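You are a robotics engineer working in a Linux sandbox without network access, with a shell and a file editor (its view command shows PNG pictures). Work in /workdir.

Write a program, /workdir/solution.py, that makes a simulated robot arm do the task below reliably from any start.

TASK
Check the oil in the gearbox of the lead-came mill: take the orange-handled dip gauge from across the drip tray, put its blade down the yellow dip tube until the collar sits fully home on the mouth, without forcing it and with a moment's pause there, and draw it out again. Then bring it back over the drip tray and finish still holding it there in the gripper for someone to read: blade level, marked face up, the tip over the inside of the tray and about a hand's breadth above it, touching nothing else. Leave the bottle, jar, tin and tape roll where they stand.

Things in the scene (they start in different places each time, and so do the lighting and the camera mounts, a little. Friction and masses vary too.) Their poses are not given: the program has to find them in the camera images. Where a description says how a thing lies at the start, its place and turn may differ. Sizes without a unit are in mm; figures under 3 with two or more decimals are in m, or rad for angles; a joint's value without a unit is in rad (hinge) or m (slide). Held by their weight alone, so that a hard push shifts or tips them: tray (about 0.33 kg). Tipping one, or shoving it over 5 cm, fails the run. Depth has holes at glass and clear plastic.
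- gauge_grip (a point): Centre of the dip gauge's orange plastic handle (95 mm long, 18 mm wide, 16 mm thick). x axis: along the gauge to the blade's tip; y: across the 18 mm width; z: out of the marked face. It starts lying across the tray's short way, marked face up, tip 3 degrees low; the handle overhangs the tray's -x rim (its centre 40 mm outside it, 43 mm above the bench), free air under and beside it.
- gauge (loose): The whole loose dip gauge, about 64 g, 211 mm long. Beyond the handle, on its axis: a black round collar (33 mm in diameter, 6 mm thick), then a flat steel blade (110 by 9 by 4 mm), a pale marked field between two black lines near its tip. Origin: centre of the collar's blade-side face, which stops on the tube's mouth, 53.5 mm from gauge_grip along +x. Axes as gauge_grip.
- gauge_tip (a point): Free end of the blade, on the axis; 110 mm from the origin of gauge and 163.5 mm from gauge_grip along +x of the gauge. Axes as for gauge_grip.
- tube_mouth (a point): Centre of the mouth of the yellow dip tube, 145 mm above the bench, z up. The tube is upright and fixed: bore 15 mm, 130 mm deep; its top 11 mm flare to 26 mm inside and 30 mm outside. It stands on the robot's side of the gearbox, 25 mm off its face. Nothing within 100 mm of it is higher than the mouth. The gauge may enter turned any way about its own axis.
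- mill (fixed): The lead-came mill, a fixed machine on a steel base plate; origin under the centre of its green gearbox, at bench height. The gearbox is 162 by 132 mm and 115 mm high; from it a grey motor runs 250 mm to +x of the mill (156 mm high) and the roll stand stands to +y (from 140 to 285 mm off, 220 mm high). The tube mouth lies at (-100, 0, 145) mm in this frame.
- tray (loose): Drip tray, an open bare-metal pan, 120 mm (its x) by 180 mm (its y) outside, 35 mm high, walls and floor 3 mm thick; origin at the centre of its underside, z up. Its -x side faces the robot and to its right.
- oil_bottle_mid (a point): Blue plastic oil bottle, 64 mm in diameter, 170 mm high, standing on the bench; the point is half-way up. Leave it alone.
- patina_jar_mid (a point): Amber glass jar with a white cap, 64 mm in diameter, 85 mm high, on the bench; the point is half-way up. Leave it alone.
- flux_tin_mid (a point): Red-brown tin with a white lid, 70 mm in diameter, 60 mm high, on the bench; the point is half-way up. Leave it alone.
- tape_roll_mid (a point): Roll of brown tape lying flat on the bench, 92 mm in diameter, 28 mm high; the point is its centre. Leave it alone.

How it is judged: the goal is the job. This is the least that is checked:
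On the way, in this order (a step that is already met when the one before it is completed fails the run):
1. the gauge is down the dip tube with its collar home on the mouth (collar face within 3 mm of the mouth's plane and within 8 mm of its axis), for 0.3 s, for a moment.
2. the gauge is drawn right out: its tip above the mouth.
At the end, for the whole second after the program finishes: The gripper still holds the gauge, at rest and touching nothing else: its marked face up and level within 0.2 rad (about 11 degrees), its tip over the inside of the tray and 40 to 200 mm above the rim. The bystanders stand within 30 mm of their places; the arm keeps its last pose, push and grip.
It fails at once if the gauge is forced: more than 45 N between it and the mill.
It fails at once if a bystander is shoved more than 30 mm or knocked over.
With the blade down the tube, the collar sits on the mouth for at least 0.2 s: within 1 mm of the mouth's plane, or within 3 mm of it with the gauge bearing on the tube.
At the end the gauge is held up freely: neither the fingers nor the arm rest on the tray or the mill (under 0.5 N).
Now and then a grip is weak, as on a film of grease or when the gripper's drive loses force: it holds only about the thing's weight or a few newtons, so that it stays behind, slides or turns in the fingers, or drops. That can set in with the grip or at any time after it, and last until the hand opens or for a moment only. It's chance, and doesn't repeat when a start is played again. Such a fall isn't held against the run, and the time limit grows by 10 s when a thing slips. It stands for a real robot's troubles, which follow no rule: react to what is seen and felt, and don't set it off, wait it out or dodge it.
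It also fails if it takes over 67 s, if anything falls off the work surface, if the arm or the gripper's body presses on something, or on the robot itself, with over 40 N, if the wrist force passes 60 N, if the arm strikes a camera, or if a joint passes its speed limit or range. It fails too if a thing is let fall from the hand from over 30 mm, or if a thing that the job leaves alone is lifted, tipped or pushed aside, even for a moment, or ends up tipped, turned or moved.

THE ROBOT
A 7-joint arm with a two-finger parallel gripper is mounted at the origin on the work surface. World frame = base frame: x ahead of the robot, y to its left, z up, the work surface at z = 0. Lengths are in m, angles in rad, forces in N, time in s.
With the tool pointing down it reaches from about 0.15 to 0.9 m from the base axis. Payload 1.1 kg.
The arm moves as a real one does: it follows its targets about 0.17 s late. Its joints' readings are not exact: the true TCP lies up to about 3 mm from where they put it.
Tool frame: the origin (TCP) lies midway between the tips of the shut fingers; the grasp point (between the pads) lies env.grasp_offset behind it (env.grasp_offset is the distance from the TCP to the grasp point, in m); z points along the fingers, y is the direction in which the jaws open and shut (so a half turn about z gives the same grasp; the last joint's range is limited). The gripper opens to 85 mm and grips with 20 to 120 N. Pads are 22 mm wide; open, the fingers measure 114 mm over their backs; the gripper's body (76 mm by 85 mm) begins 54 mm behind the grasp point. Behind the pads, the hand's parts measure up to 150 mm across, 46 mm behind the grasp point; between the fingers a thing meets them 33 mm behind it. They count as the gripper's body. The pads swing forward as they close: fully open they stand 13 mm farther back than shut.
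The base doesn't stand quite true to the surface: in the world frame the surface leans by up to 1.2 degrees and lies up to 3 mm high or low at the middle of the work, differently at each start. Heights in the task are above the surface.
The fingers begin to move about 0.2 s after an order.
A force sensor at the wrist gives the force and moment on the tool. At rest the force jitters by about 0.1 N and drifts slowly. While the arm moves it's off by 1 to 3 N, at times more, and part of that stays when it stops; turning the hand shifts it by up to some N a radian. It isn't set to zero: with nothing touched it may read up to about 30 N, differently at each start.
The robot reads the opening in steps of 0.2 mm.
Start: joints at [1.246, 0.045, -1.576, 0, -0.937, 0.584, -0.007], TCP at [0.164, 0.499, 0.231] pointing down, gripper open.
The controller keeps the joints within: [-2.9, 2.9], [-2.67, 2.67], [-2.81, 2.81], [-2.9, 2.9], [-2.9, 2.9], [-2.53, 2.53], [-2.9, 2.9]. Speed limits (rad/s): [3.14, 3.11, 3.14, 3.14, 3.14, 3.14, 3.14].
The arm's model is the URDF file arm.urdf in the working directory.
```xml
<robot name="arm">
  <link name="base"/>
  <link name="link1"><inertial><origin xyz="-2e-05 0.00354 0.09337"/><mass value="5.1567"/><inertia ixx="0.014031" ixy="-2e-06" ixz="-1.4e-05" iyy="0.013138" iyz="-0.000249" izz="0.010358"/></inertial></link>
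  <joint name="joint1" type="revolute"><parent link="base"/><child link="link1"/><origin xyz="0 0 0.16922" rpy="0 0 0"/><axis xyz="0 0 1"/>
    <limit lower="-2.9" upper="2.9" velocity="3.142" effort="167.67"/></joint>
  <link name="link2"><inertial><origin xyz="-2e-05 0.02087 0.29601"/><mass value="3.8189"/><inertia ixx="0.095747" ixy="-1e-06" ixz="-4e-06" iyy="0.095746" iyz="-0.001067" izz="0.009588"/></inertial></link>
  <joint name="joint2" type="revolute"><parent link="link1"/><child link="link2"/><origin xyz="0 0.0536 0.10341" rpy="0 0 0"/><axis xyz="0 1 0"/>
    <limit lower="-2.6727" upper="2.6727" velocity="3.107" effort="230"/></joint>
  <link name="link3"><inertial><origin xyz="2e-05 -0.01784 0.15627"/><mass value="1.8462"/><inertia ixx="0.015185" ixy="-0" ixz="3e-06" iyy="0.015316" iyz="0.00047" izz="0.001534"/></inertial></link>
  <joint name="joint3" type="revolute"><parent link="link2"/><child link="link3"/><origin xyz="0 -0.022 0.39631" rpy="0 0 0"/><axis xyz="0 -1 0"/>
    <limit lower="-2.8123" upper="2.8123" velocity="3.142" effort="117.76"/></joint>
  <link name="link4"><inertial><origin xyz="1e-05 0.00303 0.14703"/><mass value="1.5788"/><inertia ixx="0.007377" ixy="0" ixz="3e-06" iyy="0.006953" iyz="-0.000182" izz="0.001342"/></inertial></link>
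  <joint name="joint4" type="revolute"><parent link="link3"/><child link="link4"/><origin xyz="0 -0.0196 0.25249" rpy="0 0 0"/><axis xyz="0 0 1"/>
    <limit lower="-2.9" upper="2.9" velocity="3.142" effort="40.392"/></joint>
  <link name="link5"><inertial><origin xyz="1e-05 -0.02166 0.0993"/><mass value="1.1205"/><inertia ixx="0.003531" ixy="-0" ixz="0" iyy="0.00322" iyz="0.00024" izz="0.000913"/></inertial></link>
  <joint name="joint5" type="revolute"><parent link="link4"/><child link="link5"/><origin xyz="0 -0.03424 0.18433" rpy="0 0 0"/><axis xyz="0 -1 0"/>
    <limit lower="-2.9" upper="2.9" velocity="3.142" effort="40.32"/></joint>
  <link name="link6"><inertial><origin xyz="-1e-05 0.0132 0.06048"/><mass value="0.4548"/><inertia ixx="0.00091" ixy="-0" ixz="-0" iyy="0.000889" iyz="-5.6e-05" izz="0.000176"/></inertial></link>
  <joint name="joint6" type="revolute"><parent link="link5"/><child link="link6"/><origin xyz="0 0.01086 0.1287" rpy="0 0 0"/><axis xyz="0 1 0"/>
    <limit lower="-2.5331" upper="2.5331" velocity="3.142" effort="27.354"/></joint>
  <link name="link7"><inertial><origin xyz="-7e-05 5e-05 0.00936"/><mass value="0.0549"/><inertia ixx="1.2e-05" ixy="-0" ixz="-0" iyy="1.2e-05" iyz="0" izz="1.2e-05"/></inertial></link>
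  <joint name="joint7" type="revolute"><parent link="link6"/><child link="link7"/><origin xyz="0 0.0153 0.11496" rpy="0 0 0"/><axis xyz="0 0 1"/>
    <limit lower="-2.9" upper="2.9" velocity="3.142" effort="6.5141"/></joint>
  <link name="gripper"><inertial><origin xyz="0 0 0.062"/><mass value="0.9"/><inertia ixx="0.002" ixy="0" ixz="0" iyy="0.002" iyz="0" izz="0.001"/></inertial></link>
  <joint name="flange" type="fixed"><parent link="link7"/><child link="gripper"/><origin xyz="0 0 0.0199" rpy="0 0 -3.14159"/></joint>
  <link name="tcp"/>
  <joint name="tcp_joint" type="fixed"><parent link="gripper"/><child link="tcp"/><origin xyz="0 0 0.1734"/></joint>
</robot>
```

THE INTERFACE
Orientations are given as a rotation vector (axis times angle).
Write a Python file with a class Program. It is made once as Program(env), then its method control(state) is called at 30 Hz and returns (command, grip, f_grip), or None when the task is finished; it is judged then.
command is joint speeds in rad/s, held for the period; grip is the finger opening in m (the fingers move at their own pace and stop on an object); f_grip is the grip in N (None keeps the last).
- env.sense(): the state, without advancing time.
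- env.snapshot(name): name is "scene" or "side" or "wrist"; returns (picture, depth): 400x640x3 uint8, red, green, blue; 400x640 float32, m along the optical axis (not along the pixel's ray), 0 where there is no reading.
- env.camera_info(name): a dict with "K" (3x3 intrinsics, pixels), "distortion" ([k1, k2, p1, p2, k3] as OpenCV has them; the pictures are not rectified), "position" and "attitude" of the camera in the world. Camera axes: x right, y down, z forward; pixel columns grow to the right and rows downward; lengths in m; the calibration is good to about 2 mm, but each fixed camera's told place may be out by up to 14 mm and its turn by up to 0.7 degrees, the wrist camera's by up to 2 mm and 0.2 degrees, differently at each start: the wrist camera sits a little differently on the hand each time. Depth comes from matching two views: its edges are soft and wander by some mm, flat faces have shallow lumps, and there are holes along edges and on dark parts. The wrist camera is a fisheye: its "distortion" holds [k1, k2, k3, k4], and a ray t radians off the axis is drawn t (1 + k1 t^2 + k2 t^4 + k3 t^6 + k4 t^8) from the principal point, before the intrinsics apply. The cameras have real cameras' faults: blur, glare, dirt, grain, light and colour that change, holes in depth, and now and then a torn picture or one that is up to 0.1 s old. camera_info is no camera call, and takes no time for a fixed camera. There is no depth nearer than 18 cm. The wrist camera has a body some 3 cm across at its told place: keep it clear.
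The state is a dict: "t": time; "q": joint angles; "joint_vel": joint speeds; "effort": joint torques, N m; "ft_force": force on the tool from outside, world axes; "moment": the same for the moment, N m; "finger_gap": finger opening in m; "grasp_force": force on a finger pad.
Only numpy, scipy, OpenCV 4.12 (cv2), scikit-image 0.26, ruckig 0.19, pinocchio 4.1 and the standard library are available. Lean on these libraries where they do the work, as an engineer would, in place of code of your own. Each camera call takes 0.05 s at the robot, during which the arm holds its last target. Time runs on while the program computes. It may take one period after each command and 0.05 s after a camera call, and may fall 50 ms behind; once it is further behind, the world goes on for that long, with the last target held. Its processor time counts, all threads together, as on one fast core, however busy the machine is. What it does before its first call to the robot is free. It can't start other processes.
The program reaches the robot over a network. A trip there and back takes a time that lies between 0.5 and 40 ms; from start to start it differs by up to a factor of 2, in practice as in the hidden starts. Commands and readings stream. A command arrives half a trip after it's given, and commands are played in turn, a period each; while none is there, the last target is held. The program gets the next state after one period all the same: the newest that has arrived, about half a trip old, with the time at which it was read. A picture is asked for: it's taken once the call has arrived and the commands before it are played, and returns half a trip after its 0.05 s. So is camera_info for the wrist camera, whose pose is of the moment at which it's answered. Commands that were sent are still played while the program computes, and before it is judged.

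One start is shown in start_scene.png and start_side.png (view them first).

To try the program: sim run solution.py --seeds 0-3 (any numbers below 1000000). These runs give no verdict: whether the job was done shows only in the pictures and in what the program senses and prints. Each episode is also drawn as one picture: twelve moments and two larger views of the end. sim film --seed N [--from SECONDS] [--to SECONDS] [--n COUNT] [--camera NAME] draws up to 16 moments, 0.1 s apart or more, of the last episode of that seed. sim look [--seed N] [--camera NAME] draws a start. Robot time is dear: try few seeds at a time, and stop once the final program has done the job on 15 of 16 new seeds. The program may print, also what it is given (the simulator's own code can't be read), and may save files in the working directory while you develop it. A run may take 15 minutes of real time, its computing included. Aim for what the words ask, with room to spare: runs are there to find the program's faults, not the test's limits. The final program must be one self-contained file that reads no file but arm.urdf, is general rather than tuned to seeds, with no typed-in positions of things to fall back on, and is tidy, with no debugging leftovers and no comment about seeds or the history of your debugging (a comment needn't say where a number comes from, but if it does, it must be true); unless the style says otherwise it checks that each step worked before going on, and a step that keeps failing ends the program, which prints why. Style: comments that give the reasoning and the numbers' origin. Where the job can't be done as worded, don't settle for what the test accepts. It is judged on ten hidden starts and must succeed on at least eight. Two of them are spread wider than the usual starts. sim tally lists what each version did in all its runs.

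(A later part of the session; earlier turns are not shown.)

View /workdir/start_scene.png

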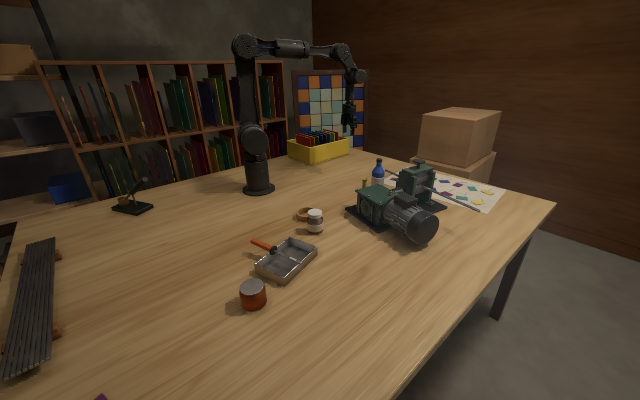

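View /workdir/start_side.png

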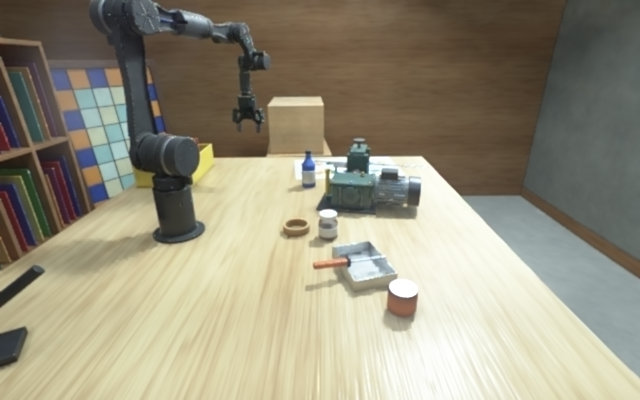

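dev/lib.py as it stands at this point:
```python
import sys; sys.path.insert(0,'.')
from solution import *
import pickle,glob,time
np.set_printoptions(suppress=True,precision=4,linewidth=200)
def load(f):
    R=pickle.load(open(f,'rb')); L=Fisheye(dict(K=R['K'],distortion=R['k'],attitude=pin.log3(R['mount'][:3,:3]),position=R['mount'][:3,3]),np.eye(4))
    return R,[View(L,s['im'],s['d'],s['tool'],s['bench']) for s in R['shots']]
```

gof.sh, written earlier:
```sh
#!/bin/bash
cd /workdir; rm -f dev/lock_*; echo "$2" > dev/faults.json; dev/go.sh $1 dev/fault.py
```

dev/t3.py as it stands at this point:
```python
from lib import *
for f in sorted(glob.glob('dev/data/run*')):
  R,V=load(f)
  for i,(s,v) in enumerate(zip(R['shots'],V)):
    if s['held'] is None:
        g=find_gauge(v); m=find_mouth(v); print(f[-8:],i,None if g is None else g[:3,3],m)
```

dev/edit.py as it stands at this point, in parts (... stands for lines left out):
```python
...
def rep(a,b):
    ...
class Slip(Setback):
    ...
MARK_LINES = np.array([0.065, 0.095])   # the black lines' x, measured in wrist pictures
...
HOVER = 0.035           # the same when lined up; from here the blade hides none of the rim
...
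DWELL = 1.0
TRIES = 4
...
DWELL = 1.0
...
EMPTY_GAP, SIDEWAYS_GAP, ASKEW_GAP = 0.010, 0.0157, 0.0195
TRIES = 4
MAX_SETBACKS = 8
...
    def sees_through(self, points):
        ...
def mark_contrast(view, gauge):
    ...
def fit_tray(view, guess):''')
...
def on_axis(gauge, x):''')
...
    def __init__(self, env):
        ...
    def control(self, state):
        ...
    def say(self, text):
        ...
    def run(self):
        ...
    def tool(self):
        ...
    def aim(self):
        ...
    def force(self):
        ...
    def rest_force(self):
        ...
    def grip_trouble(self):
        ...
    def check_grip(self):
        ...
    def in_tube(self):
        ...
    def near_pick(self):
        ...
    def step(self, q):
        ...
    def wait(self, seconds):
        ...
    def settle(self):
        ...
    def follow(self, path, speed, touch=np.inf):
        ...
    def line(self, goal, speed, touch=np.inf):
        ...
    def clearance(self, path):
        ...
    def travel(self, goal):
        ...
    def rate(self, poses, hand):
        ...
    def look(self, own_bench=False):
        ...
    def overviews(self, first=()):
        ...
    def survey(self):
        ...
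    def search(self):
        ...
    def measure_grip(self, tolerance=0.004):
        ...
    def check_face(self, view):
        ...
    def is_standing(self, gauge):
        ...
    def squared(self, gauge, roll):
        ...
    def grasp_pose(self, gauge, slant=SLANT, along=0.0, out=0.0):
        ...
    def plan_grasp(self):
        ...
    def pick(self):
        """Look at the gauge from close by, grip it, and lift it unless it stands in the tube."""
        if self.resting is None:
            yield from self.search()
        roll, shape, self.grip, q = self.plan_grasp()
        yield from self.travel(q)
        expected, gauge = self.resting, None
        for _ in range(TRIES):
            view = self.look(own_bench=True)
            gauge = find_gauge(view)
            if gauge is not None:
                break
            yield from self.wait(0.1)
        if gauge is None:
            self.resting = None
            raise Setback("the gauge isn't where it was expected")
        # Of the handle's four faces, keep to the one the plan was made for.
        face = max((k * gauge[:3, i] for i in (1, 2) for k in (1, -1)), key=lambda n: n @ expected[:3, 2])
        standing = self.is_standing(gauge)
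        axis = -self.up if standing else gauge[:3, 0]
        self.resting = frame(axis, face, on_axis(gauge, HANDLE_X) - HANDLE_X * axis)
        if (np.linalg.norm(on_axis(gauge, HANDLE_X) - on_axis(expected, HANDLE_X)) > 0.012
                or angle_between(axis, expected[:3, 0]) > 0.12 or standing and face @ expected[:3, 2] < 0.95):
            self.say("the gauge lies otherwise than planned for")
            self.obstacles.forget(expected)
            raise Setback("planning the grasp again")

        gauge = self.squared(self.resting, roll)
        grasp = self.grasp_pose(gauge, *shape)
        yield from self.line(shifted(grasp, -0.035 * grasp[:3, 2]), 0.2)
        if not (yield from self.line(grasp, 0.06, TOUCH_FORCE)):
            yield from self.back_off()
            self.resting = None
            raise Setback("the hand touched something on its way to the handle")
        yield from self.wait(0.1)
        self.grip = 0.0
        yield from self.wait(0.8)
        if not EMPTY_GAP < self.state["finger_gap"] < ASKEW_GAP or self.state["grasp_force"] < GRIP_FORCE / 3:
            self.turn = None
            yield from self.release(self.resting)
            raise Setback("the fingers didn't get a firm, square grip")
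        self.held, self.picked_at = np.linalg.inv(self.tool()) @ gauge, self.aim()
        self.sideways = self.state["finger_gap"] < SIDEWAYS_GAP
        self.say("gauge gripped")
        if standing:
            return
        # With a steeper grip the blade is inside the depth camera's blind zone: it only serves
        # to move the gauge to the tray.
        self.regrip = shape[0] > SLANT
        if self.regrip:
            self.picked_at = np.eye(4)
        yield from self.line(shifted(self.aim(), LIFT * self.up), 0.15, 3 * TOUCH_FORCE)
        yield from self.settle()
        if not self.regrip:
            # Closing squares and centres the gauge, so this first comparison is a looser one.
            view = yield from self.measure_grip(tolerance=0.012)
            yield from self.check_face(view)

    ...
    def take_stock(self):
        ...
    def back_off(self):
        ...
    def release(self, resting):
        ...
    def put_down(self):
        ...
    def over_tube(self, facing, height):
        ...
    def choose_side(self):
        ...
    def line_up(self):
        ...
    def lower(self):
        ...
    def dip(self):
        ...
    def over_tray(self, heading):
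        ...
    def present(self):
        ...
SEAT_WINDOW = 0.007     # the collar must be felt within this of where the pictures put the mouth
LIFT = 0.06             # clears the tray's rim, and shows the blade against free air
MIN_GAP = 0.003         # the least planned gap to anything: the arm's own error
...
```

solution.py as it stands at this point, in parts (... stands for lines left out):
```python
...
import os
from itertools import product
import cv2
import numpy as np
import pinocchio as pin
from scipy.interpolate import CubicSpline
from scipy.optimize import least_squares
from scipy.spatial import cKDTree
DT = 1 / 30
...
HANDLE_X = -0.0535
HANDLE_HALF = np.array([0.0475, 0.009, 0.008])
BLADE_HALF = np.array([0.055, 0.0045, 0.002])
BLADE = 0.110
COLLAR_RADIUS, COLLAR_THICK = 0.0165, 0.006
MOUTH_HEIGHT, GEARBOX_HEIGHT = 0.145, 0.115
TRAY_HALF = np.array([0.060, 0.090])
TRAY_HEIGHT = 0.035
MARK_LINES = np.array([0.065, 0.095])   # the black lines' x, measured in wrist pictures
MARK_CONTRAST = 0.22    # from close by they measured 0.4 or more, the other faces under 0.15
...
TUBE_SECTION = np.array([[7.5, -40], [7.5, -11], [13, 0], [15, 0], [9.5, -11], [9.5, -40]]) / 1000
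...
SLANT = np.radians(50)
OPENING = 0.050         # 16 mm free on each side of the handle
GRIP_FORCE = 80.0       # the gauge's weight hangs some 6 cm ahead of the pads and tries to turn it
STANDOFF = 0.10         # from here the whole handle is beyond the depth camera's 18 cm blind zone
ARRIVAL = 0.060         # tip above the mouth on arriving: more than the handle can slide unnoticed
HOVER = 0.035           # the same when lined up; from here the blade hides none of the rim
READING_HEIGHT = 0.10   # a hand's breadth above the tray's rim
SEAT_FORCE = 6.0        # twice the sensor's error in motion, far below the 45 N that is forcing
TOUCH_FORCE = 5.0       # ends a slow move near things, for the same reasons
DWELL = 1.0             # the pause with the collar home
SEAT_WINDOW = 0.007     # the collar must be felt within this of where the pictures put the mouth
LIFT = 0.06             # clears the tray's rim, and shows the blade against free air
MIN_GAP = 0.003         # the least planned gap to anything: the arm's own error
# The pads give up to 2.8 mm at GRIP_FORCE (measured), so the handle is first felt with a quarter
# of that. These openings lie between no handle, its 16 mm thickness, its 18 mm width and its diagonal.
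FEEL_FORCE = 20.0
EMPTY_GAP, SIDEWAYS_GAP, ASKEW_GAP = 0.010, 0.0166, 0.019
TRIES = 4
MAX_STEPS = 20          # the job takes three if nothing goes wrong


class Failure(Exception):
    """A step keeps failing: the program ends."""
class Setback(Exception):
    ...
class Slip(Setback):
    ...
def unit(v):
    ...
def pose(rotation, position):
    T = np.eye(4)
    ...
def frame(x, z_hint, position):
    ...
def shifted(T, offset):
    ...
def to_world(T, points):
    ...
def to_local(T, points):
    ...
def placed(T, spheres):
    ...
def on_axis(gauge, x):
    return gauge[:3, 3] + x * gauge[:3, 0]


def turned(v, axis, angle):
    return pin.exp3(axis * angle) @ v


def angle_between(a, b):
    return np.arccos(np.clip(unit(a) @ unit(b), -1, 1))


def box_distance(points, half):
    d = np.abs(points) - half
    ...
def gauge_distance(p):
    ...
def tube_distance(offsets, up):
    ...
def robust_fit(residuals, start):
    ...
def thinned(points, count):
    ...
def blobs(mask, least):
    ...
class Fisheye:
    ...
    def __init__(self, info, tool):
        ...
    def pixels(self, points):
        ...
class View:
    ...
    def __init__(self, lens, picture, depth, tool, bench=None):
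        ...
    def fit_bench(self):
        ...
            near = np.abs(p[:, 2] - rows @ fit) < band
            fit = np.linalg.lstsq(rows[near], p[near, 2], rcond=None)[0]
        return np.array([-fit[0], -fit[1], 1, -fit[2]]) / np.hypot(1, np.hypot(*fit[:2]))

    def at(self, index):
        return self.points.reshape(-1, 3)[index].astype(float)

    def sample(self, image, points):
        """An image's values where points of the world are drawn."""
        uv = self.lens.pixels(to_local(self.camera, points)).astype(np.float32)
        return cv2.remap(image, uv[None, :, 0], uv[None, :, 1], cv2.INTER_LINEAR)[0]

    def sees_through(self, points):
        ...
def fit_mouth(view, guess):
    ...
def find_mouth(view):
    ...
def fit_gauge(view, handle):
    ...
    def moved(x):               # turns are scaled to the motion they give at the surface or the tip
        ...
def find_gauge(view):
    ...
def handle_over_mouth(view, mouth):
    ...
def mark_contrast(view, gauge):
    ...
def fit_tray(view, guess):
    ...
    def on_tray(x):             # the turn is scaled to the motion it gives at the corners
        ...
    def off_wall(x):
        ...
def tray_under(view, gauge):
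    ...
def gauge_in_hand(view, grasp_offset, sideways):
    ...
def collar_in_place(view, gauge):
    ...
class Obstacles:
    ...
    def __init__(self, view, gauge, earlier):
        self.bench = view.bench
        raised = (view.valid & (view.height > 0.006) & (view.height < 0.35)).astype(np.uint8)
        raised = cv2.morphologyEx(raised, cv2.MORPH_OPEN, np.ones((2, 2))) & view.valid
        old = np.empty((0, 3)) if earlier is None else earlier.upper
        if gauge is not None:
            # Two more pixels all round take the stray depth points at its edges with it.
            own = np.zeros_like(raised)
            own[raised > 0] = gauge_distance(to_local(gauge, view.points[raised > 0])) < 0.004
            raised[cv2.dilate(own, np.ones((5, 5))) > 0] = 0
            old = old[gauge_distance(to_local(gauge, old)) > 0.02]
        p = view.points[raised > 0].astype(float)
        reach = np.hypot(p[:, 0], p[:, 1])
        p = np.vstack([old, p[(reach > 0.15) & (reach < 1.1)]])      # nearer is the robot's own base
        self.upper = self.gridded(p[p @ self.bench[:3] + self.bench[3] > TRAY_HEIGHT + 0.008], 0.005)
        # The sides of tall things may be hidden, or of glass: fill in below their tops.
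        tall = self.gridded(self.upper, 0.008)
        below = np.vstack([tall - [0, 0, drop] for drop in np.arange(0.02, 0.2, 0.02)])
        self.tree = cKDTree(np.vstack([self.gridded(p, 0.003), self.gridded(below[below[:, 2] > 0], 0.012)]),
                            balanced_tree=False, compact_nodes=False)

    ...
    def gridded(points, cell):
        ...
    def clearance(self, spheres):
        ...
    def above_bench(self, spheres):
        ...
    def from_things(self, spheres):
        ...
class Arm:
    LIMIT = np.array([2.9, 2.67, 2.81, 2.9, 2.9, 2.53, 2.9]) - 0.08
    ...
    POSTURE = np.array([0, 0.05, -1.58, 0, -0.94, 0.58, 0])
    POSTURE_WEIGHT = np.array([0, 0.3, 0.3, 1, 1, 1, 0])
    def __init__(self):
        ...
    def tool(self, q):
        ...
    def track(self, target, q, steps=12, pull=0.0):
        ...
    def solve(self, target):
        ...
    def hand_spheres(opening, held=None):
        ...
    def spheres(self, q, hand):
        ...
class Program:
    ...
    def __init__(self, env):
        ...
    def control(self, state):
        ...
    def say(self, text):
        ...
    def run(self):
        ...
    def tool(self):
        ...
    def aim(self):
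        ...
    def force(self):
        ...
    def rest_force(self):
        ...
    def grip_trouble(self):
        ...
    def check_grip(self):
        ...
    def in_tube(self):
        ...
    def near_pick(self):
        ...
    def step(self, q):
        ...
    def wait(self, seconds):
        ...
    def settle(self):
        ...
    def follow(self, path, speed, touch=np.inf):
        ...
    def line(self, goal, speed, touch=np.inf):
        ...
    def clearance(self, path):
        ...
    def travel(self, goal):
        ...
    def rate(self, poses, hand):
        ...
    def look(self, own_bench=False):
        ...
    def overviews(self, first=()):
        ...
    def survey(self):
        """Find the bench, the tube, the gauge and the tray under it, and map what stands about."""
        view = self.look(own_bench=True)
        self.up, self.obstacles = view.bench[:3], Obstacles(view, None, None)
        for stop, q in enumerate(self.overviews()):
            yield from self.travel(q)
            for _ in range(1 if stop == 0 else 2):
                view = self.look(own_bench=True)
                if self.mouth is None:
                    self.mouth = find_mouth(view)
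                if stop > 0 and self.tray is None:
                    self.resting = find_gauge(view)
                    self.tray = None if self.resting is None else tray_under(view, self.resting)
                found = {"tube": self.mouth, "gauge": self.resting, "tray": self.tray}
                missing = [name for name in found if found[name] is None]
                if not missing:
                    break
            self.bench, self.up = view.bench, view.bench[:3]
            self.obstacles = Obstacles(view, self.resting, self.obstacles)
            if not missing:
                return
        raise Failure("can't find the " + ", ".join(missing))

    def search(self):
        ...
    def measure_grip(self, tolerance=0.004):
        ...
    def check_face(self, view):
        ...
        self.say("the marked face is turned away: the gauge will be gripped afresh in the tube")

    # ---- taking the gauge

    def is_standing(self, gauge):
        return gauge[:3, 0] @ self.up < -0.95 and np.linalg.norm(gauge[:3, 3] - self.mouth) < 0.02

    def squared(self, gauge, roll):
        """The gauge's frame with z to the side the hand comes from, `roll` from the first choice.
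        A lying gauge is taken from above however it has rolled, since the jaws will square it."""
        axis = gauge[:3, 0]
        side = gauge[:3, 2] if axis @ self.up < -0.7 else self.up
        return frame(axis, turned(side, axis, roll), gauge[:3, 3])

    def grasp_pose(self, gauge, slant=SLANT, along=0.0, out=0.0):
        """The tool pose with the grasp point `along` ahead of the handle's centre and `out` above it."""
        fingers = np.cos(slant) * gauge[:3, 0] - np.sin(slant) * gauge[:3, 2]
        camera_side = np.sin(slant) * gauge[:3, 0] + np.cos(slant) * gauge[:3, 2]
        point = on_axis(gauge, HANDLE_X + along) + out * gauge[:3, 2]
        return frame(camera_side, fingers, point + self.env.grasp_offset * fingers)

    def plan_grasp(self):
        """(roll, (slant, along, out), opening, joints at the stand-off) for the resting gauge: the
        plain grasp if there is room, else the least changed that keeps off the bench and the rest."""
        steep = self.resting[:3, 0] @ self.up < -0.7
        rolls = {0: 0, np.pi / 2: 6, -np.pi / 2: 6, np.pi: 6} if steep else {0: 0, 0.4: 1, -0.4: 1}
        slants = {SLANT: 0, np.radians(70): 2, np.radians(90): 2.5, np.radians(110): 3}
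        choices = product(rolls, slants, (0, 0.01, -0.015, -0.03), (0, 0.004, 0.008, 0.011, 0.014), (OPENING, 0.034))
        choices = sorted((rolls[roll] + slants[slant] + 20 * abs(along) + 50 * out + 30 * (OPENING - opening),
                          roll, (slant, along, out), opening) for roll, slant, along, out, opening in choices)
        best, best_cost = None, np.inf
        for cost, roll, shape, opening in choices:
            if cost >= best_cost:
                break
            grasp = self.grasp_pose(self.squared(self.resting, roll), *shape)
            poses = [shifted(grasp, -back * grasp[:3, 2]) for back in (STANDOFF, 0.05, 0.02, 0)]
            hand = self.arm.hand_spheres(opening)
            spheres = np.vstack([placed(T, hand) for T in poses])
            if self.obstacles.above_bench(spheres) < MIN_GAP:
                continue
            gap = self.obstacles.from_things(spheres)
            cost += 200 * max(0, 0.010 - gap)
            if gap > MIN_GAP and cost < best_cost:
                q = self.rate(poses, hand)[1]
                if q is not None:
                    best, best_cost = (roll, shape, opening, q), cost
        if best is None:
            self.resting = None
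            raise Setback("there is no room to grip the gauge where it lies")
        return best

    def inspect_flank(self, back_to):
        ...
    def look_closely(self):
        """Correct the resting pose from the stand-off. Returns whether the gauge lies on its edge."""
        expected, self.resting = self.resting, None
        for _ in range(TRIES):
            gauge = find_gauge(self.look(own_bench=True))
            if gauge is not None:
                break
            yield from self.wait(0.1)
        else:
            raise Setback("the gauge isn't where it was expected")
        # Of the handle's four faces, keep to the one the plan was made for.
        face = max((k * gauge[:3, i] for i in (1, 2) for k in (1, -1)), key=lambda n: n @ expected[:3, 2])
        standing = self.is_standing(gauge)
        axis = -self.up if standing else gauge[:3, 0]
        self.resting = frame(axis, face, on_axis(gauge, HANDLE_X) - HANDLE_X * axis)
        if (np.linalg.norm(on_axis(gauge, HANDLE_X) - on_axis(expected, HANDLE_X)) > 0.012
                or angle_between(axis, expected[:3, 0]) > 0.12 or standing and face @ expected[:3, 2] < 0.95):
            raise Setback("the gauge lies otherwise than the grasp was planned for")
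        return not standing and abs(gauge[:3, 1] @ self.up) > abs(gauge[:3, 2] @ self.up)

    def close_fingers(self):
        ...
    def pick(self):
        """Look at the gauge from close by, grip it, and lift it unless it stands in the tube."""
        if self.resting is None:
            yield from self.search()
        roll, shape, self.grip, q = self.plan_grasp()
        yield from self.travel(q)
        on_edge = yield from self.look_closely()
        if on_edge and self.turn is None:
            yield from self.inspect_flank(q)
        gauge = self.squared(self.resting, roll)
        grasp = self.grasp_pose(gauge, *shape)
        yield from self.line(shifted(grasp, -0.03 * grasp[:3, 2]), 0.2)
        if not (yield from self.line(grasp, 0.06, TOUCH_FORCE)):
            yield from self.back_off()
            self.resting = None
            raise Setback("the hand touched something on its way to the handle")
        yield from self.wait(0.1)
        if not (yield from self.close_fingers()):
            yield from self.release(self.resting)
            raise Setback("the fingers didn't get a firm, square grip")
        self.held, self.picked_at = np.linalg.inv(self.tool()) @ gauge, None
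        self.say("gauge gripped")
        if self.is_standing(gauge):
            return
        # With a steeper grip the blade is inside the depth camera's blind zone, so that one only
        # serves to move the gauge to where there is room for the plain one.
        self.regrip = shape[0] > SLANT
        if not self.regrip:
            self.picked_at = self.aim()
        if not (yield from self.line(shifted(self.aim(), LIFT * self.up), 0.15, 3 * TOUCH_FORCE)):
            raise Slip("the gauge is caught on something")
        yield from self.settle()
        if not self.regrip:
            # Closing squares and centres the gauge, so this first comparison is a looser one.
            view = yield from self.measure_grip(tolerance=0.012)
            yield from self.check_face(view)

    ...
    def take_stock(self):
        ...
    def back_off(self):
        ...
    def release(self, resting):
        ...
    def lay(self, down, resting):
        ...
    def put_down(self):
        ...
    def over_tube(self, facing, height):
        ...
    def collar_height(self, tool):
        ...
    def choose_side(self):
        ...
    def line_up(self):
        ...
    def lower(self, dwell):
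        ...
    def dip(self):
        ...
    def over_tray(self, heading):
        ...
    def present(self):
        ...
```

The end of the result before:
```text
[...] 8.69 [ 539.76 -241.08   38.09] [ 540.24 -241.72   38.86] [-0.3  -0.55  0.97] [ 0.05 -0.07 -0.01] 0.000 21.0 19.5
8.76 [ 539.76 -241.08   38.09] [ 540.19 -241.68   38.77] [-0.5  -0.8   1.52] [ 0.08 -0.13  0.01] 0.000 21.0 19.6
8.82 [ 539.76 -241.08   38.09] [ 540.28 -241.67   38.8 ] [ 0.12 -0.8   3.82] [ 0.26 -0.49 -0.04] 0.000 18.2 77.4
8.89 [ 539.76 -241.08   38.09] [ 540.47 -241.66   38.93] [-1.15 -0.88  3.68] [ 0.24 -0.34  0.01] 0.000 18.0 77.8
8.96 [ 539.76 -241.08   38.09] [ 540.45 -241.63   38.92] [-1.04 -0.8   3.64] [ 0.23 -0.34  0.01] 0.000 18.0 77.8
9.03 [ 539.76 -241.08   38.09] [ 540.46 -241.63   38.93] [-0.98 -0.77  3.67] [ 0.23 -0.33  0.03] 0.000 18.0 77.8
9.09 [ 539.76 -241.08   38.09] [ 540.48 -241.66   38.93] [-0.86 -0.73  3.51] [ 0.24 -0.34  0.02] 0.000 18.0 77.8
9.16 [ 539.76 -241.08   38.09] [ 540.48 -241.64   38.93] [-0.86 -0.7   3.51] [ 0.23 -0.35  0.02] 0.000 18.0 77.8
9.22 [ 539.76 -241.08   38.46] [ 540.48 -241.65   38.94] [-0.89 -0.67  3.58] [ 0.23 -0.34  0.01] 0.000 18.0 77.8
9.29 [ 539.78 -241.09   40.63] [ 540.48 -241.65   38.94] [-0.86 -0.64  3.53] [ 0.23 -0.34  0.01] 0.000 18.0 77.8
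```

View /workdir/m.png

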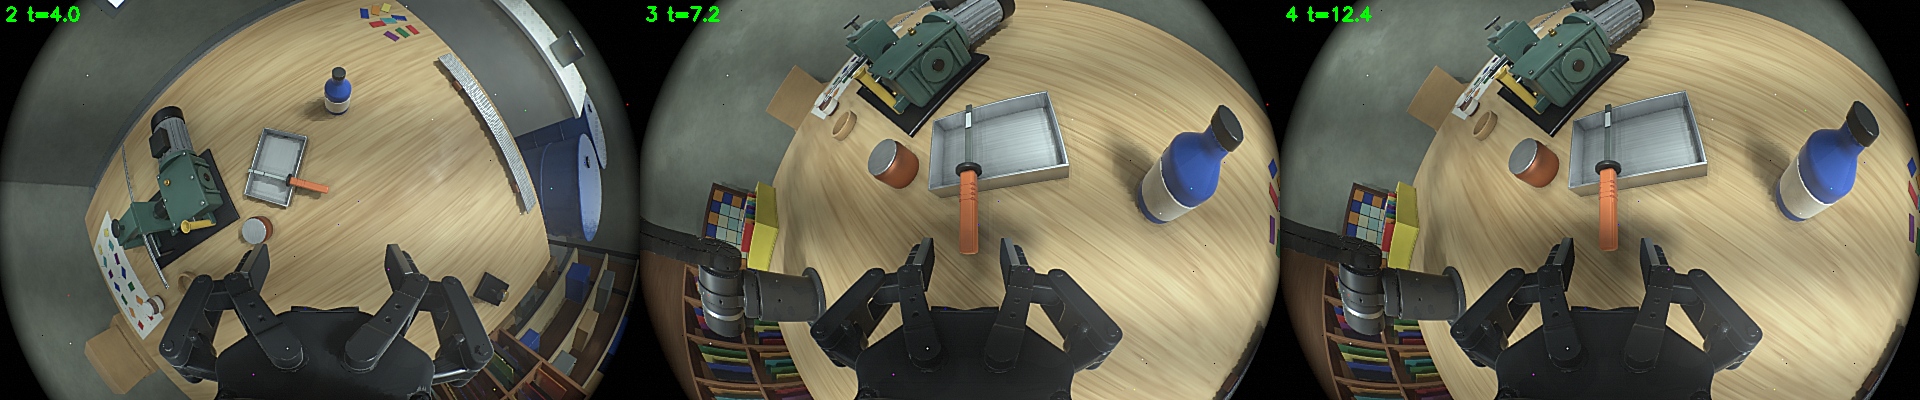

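```bash
cd /workdir; cat >> dev/lib.py <<'E'
class Env:
    grasp_offset=.0187
    def __init__(s,R): s.R=R
    def sense(s): return s.R['log'][0][0]
    def camera_info(s,n):
        T=Arm().tool(s.sense()['q'])@s.R['mount']; return dict(K=s.R['K'],distortion=s.R['k'],attitude=pin.log3(T[:3,:3]),position=T[:3,3])
def rebuild(f):
    R,V=load(f); P=Program(Env(R)); o=None
    for v in V[:2]: o=Obstacles(v,None,o)
    v=V[2]; P.resting=find_gauge(v); P.obstacles=Obstacles(v,P.resting,o); P.bench=v.bench; P.up=v.bench[:3]; P.tray=tray_under(v,P.resting); P.mouth=find_mouth(V[1])
    P.target=[l[1] for l in R['log'] if l[0]['t']<R['shots'][2]['t']][-1]
    return R,V,P
E
cat > dev/t6.py <<'E'
from lib import *
for f in sorted(glob.glob('dev/data/run_179921[67][279]*')):
    R,V,P=rebuild(f); g=P.squared(P.resting,0); T=P.grasp_pose(g); sp=placed(T,P.arm.hand_spheres(.05))
    d,i=P.obstacles.tree.query(sp[:,:3]); k=np.argmin(d-sp[:,3])
    print(f[-9:],P.plan_grasp()[:3],'gap',round((d-sp[:,3]).min(),4),P.arm.hand_spheres(.05)[k],to_local(g,P.obstacles.tree.data[i[k]]))
E
python dev/t6.py
```

```text
10252.pkl (0, (np.float64(0.8726646259971648), 0, 0), 0.05) gap 0.0202 [ 0.005   0.032  -0.006   0.0075] [-0.0142 -0.0343 -0.0106]
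10257.pkl (0, (np.float64(0.8726646259971648), 0, 0), 0.05) gap 0.02 [ 0.005  -0.032  -0.006   0.0075] [-0.0143  0.0304 -0.0104]
17275.pkl (0, (np.float64(0.8726646259971648), 0, 0), 0.05) gap 0.0193 [ 0.005   0.032  -0.006   0.0075] [-0.0149 -0.0325 -0.0097]
17278.pkl (0, (np.float64(0.8726646259971648), 0, 0), 0.05) gap 0.0183 [ 0.005   0.032  -0.006   0.0075] [-0.0166 -0.035  -0.0125]
17280.pkl (0, (np.float64(0.8726646259971648), 0, 0), 0.05) gap 0.0195 [ 0.005   0.032  -0.006   0.0075] [-0.0148 -0.0346 -0.0099]
17281.pkl (0, (np.float64(0.8726646259971648), 0, 0), 0.05) gap 0.0193 [ 0.005  -0.032  -0.006   0.0075] [-0.0149  0.0319 -0.0099]
23438.pkl (0.4, (np.float64(0.8726646259971648), 0, 0.008), 0.05) gap 0.0185 [ 0.005   0.032  -0.006   0.0075] [-0.0158 -0.0357 -0.0086]
23441.pkl (0.4, (np.float64(0.8726646259971648), 0, 0), 0.05) gap 0.0183 [ 0.005  -0.032  -0.006   0.0075] [-0.0162  0.0371 -0.0069]
23442.pkl (0, (np.float64(0.8726646259971648), 0, 0), 0.05) gap 0.0193 [ 0.005  -0.032  -0.006   0.0075] [-0.0152  0.0269 -0.0081]
23444.pkl (0, (np.float64(0.8726646259971648), 0, 0), 0.05) gap 0.0203 [ 0.005   0.032  -0.006   0.0075] [-0.0143 -0.0369 -0.01  ]
```

```bash
cd /workdir; cat > dev/t7.py <<'E'
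from lib import *
for f in ('dev/data/run_1799217241_23438.pkl','dev/data/run_1799217241_23441.pkl','dev/data/run_1799216375_5310.pkl'):
    R,V,P=rebuild(f) if '5310' not in f else (None,None,P); A=P.arm
    g=P.squared(P.resting,0) if R else frame(np.array([.955,.295,-.034]),[0,0,1],[.526,-.251,.038]); T=P.grasp_pose(g); S=shifted(T,-.1*T[:3,2])
    print(A.solve(S))
    q=A.POSTURE.copy(); w=S[:3,3]-.3*S[:3,2]; q[0]=np.arctan2(w[1],w[0]); spin=A.tool(q)[:3,:3].T@S[:3,:3]; q[6]=np.arctan2(spin[1,0]-spin[0,1],spin[0,0]+spin[1,1])
    for i in range(24):
        q=A.track(S,q,steps=1,pull=.4)
        if i%3==0: print('  ',q,np.linalg.norm(A.tool(q)-S))
E
python dev/t7.py
```

```text
[-0.9125 -0.0554 -2.1146  0.7323 -0.6981  0.2289 -1.5236]
   [-0.8375 -0.0831 -1.8571  0.3    -0.8499  0.3193 -1.0592] 0.4294277067419189
   [-0.9144 -0.0528 -2.1113  0.732  -0.7106  0.218  -1.5246] 5.841717603342664e-05
   [-0.9129 -0.0548 -2.1138  0.7323 -0.7008  0.2265 -1.5238] 1.0070188834901848e-05
   [-0.9126 -0.0552 -2.1144  0.7323 -0.6987  0.2284 -1.5236] 1.0002681974325527e-05
   [-0.9125 -0.0553 -2.1145  0.7323 -0.6982  0.2288 -1.5236] 9.999673816999402e-06
   [-0.9125 -0.0554 -2.1145  0.7323 -0.6981  0.2288 -1.5236] 9.999550867335576e-06
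   [-0.9125 -0.0554 -2.1145  0.7323 -0.6981  0.2289 -1.5236] 9.999548699470447e-06
   [-0.9125 -0.0554 -2.1145  0.7323 -0.6981  0.2289 -1.5236] 9.999549358962204e-06
[-1.1198  0.0778 -1.9509  0.6297 -0.8868  0.4622 -2.0483]
   [-1.0488  0.0103 -1.7219  0.3    -0.9394  0.5073 -1.7774] 0.4944654697735219
   [-1.1206  0.0798 -1.9484  0.6294 -0.8951  0.4546 -2.0486] 6.951614134434791e-06
   [-1.12    0.0783 -1.9503  0.6297 -0.8887  0.4604 -2.0484] 4.687660586585515e-06
   [-1.1198  0.0779 -1.9508  0.6297 -0.8872  0.4618 -2.0483] 4.652005056992515e-06
   [-1.1198  0.0778 -1.9509  0.6297 -0.8869  0.4621 -2.0483] 4.649631414053996e-06
   [-1.1198  0.0778 -1.9509  0.6297 -0.8868  0.4621 -2.0483] 4.649388932264904e-06
   [-1.1198  0.0778 -1.9509  0.6297 -0.8868  0.4622 -2.0483] 4.649349205014286e-06
   [-1.1198  0.0778 -1.9509  0.6297 -0.8868  0.4622 -2.0483] 4.649340918331528e-06
[-1.106  -0.0351 -2.1216  0.7636 -0.7694  0.3047 -1.7901]
   [-1.0107 -0.0587 -1.81    0.3    -0.8926  0.3962 -1.3283] 0.5227462223506856
   [-1.1079 -0.0323 -2.1184  0.7632 -0.7819  0.2936 -1.7912] 4.501798818121566e-05
   [-1.1064 -0.0345 -2.1209  0.7635 -0.7722  0.3023 -1.7903] 8.596186680973841e-06
   [-1.106  -0.035  -2.1214  0.7636 -0.77    0.3042 -1.7901] 8.519231086230098e-06
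   [-1.106  -0.0351 -2.1216  0.7636 -0.7696  0.3046 -1.7901] 8.51546075760034e-06
   [-1.106  -0.0351 -2.1216  0.7636 -0.7695  0.3047 -1.7901] 8.515245321296804e-06
   [-1.106  -0.0351 -2.1216  0.7636 -0.7694  0.3047 -1.7901] 8.515227169875937e-06
   [-1.106  -0.0351 -2.1216  0.7636 -0.7694  0.3047 -1.7901] 8.515224582164987e-06
```

```bash
cd /workdir; cat > dev/t7.py <<'E'
from lib import *
for f in ('dev/data/run_1799217241_23438.pkl','dev/data/run_1799217241_23441.pkl'):
    R,V,P=rebuild(f); A=P.arm
    g=P.squared(P.resting,0); T=P.grasp_pose(g); poses=[shifted(T,-b*T[:3,2]) for b in (.1,.05,.02,0)]; hand=A.hand_spheres(.05)
    print(P.rate(poses,hand))
    q=A.solve(poses[0])
    for S in poses:
        q=A.track(S,q); sp=A.spheres(q,hand); d,i=P.obstacles.tree.query(sp[:,:3]); k=np.argmin(d-sp[:,3]); print(q,(d-sp[:,3]).min(),sp[k],P.obstacles.tree.data[i[k]])
    u=P.obstacles.upper; im=np.zeros((800,600,3),'u1')
    for p in u[np.argsort(u[:,2])]: cv2.circle(im,(int(100+p[0]*500),int(400-p[1]*500)),1,[int(c) for c in cv2.applyColorMap(np.uint8([[min(255,p[2]/.3*255)]]),cv2.COLORMAP_TURBO)[0,0]],-1)
    cv2.imwrite(f'o{f[-6:-4]}.png',im)
cv2.imwrite('m.png',np.hstack([cv2.imread('o38.png'),cv2.imread('o41.png')]))
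E
python dev/t7.py; rm o38.png o41.png
```

View /workdir/m.png

```text
(inf, None)
[-0.9125 -0.0554 -2.1146  0.7323 -0.6981  0.2289 -1.5236] -0.013107680217916709 [ 0.2493 -0.2925  0.3961  0.07  ] [ 0.2308 -0.3184  0.3489]
[-0.8498  0.0541 -2.1082  0.7918 -0.637   0.1782 -1.5657] -0.012973266332548763 [ 0.2787 -0.2883  0.3566  0.07  ] [ 0.2308 -0.3184  0.3489]
[-0.8148  0.1237 -2.0975  0.8355 -0.6028  0.1512 -1.5987] -0.01820961782218042 [ 0.2535 -0.2848  0.3812  0.07  ] [ 0.2308 -0.3184  0.3489]
[-0.7925  0.1714 -2.0876  0.868  -0.5814  0.1346 -1.6238] -0.01822317726382501 [ 0.2655 -0.2837  0.3655  0.07  ] [ 0.2308 -0.3184  0.3489]
(inf, None)
[-1.1198  0.0778 -1.9509  0.6297 -0.8868  0.4622 -2.0483] 0.003523922981172656 [ 0.322  -0.3287  0.2469  0.052 ] [ 0.2855 -0.2874  0.254 ]
[-1.0572  0.1336 -1.9915  0.6642 -0.8375  0.4015 -2.0633] 0.002233329911949078 [ 0.3102 -0.3357  0.2576  0.052 ] [ 0.2894 -0.2866  0.2678]
[-1.0193  0.1737 -2.0097  0.6896 -0.8069  0.3669 -2.0759] -0.002552345033405276 [ 0.2805 -0.3546  0.2898  0.07  ] [ 0.2855 -0.2874  0.294 ]
[-0.994   0.203  -2.0192  0.7087 -0.7863  0.3446 -2.0862] -0.010620619687607094 [ 0.2894 -0.3467  0.2737  0.07  ] [ 0.2855 -0.2874  0.274 ]
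```

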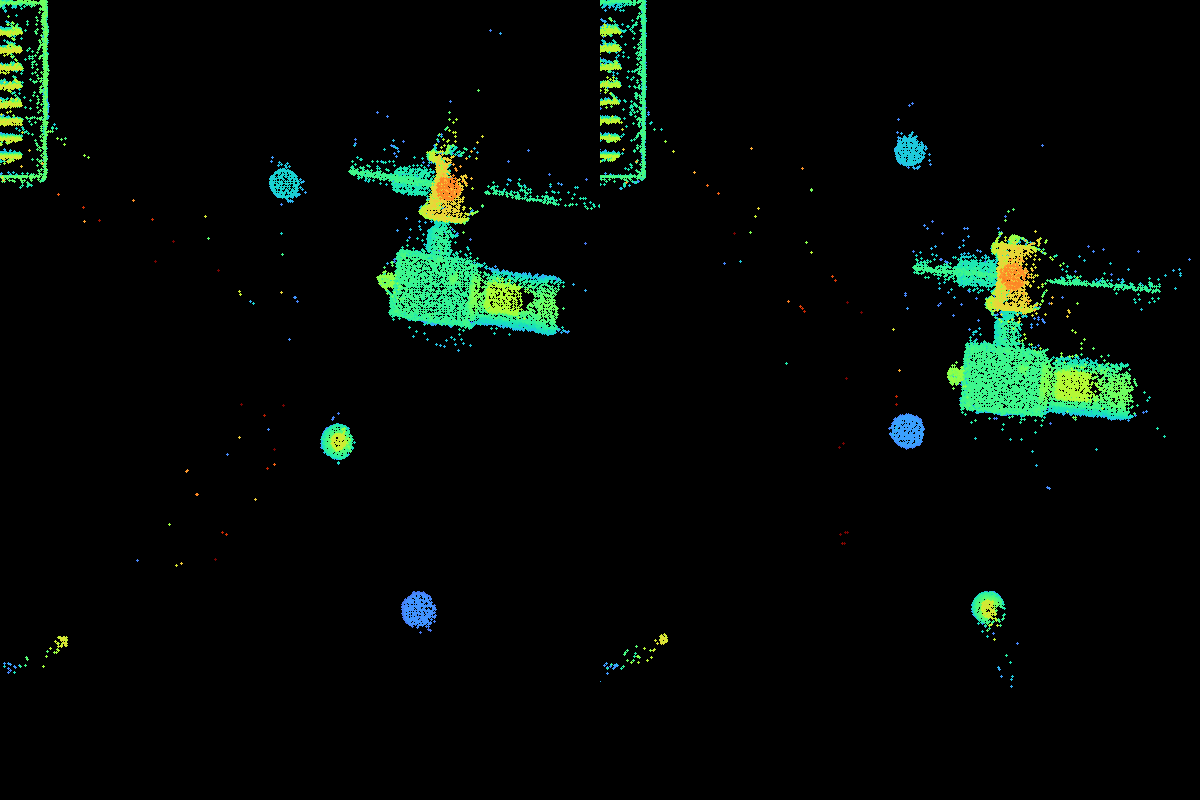

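```bash
cd /workdir; cat > dev/e5.py <<'EOF'
exec(open('dev/ed.py').read())
rep('''        raised = (view.valid & (view.height > 0.006) & (view.height < 0.35)).astype(np.uint8)
        raised = cv2.morphologyEx(raised, cv2.MORPH_OPEN, np.ones((2, 2))) & view.valid
''','''        raised = (view.solid() & (view.height > 0.006) & (view.height < 0.35)).astype(np.uint8)
''')
rep('''    def sample(self, image''','''    def solid(self):
        """The pixels that lie on surfaces. Along outlines, above all the fingers', the depth has
        stray values that would hang in mid-air; these lack neighbours at their own depth."""
        blind = cv2.morphologyEx((self.depth == 0).astype(np.uint8), cv2.MORPH_OPEN, np.ones((9, 9)))
        alike = sum((np.abs(np.roll(self.depth, shift, (0, 1)) - self.depth) < 0.006).astype(np.uint8)
                    for shift in product((-1, 0, 1), repeat=2))
        return self.valid & (alike > 3) & (cv2.dilate(blind, np.ones((7, 7))) == 0)

    def sample(self, image''')
between('    def squared(self','    def grasp_pose','''    def squared(self, gauge, roll):
        """The gauge's frame with z to the side the hand comes from, `roll` from the first choice.
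        A lying gauge is taken by its uppermost face; a slope under 0.1 rad is the fit's scatter."""
        axis, side = gauge[:3, 0], gauge[:3, 2]
        if axis @ self.up > -0.7:
            side, level = face_towards(gauge, self.up), frame(axis, self.up, 0)[:3, 2]
            side = level if angle_between(side, level) < 0.1 else side
        return frame(axis, turned(side, axis, roll), gauge[:3, 3])

''')
rep('def angle_between','''def face_towards(gauge, direction):
    """The outward normal of the handle's face that looks most nearly in a direction."""
    return max((k * gauge[:3, i] for i in (1, 2) for k in (1, -1)), key=lambda normal: normal @ direction)


def angle_between''')
rep('''        face = max((k * gauge[:3, i] for i in (1, 2) for k in (1, -1)), key=lambda n: n @ expected[:3, 2])
''','''        face = face_towards(gauge, expected[:3, 2])
''')
rep('''or angle_between(axis, expected[:3, 0]) > 0.12 or standing and face @ expected[:3, 2] < 0.95):''','''or angle_between(axis, expected[:3, 0]) > 0.12 or angle_between(face, expected[:3, 2]) > 0.3):''')
rep('''        rolls = {0: 0, np.pi / 2: 6, -np.pi / 2: 6, np.pi: 6} if steep else {0: 0, 0.4: 1, -0.4: 1}
''','''        # The values are costs. A lying gauge's rolls only matter if it is tilted on to a corner.
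        rolls = {0: 0, np.pi / 2: 6, -np.pi / 2: 6, np.pi: 6} if steep else {0: 0, 0.7: 4, -0.7: 4}
''')
rep('''                    self.tray = None if self.resting is None else tray_under(view, self.resting)
''','''                    if self.resting is not None:        # it starts marked face up
                        self.resting = frame(self.resting[:3, 0], view.bench[:3], self.resting[:3, 3])
                        self.tray = tray_under(view, self.resting)
''')
save()
EOF
python dev/e5.py; python dev/t7.py | grep -c inf; rm o38.png o41.png; python dev/t6.py | cut -c1-80
cat > dev/t8.py <<'E'
from lib import *
for f in sorted(glob.glob('dev/data/run*')):
  R,V=load(f); o=[]
  for s,v in zip(R['shots'],V):
    if s['held'] is None and v.tool[2,3]<.3 and s['t']>2:
        g=find_gauge(v)
        if g is not None and g[2,0]>-.7: o.append(round(np.degrees(angle_between(face_towards(g,v.bench[:3]),frame(g[:3,0],v.bench[:3],0)[:3,2])),1).item())
  print(f[-9:],o)
E
python dev/t8.py
```

View /workdir/m.png

```text
0
10252.pkl (0, (np.float64(0.8726646259971648), 0, 0), 0.05) gap 0.0203 [ 0.005  
10257.pkl (0, (np.float64(0.8726646259971648), 0, 0), 0.05) gap 0.0208 [ 0.005  
17275.pkl (0, (np.float64(0.8726646259971648), 0, 0), 0.05) gap 0.0193 [ 0.005  
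17278.pkl (0, (np.float64(0.8726646259971648), 0, 0), 0.05) gap 0.0183 [ 0.005  
17280.pkl (0, (np.float64(0.8726646259971648), 0, 0), 0.05) gap 0.0195 [ 0.005  
17281.pkl (0, (np.float64(0.8726646259971648), 0, 0), 0.05) gap 0.0193 [ 0.005  
23438.pkl (0, (np.float64(0.8726646259971648), 0, 0), 0.05) gap 0.0185 [ 0.005  
23441.pkl (0, (np.float64(0.8726646259971648), 0, 0), 0.05) gap 0.0183 [ 0.005  
23442.pkl (0, (np.float64(0.8726646259971648), 0, 0), 0.05) gap 0.0191 [ 0.005  
23444.pkl (0, (np.float64(0.8726646259971648), 0, 0), 0.05) gap 0.0193 [ 0.005  
_3128.pkl [0.5]
_3129.pkl [0.5]
_5309.pkl [1.7, 0.4]
_5317.pkl [0.9, 2.8]
_5310.pkl [0.6]
_5313.pkl [0.1]
10252.pkl [2.3]
10257.pkl [0.8]
17275.pkl [0.5, 0.1, 0.3, 1.0]
17278.pkl [1.0, 13.9]
17280.pkl [2.9, 7.6, 10.5, 10.5]
17281.pkl [2.9, 2.2, 3.0, 0.0]
23438.pkl [0.6]
23441.pkl [1.2, 0.8, 0.0, 1.2, 1.5, 2.3, 2.8]
23442.pkl [2.0]
23444.pkl [0.0, 0.7]
```

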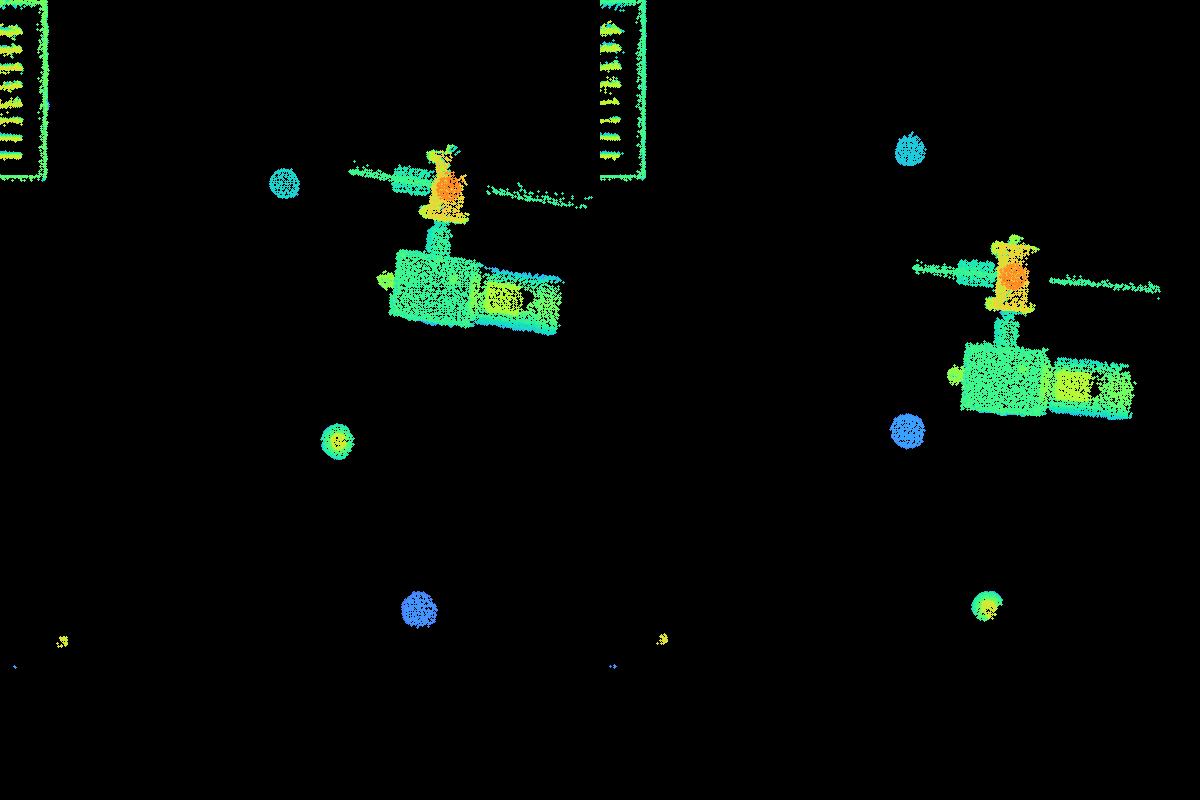

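```bash
cd /workdir; cat > dev/e6.py <<'EOF'
exec(open('dev/ed.py').read())
between('        steep = self.resting','        slants =','''        rolls = {0: 0, np.pi / 2: 6, -np.pi / 2: 6, np.pi: 6}       # choice: cost
''')
rep('''        gauge = self.squared(self.resting, roll)
        grasp = self.grasp_pose(gauge, *shape)
''','''        if roll:
            self.turn = None
        gauge = self.squared(self.resting, roll)
        grasp = self.grasp_pose(gauge, *shape)
''')
rep('0.010, 0.0166, 0.019','0.010, 0.0166, 0.0182')
rep('''# of that. These openings lie between no handle, its 16 mm thickness, its 18 mm width and its diagonal.''','''# of that. The limits part no handle, its 16 mm thickness, its 18 mm width, and a handle caught askew.''')
save()
EOF
python dev/e6.py; dev/gof.sh 16-19 '[["back",2.6,0.0186,0.12,"grease"],["out",0.5,0.0186,0.12,"grease"],["lower",1.0,0.0186,0.08,"grease"],["back",1.5,0.0186,0.1]]'
```

```text
seed 16: stopped at 67.00 s: out of time (67.0 s, 1.0 s of it while the program computed)
  peaks (forces smoothed over 0.04 s; joint_speed as a share of its limit): {'wrist_N': 11.91, 'joint_speed': 0.55}
  printed:
    FAULT ['out', 0.5, 0.0186, 0.12, 'grease']
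      9.7 s  gauge gripped
     12.1 s  the grip has gone weak
     24.2 s  gauge gripped
     25.4 s  the marked face is turned away: the gauge will be gripped afresh in the tube
     46.7 s  gauge gripped
     48.8 s  the collar wasn't felt to seat: gripping afresh
     52.5 s  gauge gripped
     55.2 s  the collar wasn't felt to seat: gripping afresh
     58.9 s  gauge gripped
     61.4 s  the collar wasn't felt to seat: gripping afresh
     65.2 s  gauge gripped
    dev/data/run_1799218345_28969.pkl
seed 17: stopped at 53.88 s: the program stopped with an error, or used up its computing time (53.88 s, 0.78 s of it while the program computed)
  peaks (forces smoothed over 0.04 s; joint_speed as a share of its limit): {'wrist_N': 14.51, 'joint_speed': 0.57}
  printed:
    Traceback (most recent call last):
      File "/workdir/dev_run.py", line 1259, in control
        r=super().control(st)
      File "/workdir/dev_run.py", line 1232, in control
        _pk.dump(dict(shots=s._shots,log=s._log,txt=s._txt,K=s.lens.K,k=s.lens.k,mount=s.lens.mount),open(s._name,'wb'))
        ~~~~~~~~^^^^^^^^^^^^^^^^^^^^^^^^^^^^^^^^^^^^^^^^^^^^^^^^^^^^^^^^^^^^^^^^^^^^^^^^^^^^^^^^^^^^^^^^^^^^^^^^^^^^^^^^
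    OSError: [Errno 27] File too large
    FAULT ['back', 1.5, 0.0186, 0.1]
      9.7 s  gauge gripped
     22.9 s  collar home, 0.8 mm from where it was expected
     25.2 s  gauge drawn out
     27.2 s  the grip has gone weak
     32.2 s  the blade isn't to be seen in the fingers
     33.5 s  the blade isn't to be seen in the fingers
     34.8 s  the blade isn't to be seen in the fingers
     37.4 s  the blade isn't to be seen in the fingers
     47.2 s  the gauge lies otherwise than the grasp was planned for
     51.0 s  gauge gripped
     53.9 s  held to be read: 0.2 degrees off level, tip 100 mm above the rim and 1 mm from the tray's middle
    dev/data/run_1799218346_28970.pkl
seed 18: ran (41.2 s, 1.0 s of it while the program computed)
  peaks (forces smoothed over 0.04 s; joint_speed as a share of its limit): {'wrist_N': 17.11, 'joint_speed': 0.56}
  printed:
    FAULT ['lower', 1.0, 0.0186, 0.08, 'grease']
      9.7 s  gauge gripped
     21.8 s  the collar wasn't felt to seat: gripping afresh
     25.6 s  gauge gripped
     26.0 s  the grip has gone weak
     28.7 s  the collar wasn't felt to seat: gripping afresh
     32.4 s  gauge gripped
     33.8 s  collar home, -0.7 mm from where it was expected
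     36.1 s  gauge drawn out
     39.8 s  held to be read: 0.3 degrees off level, tip 101 mm above the rim and 1 mm from the tray's middle
    dev/data/run_1799218345_28975.pkl
seed 19: stopped at 67.00 s: out of time (67.0 s, 1.62 s of it while the program computed)
  peaks (forces smoothed over 0.04 s; joint_speed as a share of its limit): {'wrist_N': 7.28, 'joint_speed': 0.56}
  printed:
    FAULT ['back', 2.6, 0.0186, 0.12, 'grease']
     10.0 s  gauge gripped
     23.5 s  collar home, 0.6 mm from where it was expected
     25.8 s  gauge drawn out
     29.0 s  the grip has gone weak
     41.1 s  gauge gripped
     42.3 s  the marked face is turned away: the gauge will be gripped afresh in the tube
     60.7 s  gauge gripped
     63.6 s  gauge drawn out
    dev/data/run_1799218345_28977.pkl
seed 16 drawn, picture: /workdir/pics/film_24_16.png
seed 17 drawn, picture: /workdir/pics/film_24_17.png
seed 18 drawn, picture: /workdir/pics/film_24_18.png
seed 19 drawn, picture: /workdir/pics/film_24_19.png
4 run
```

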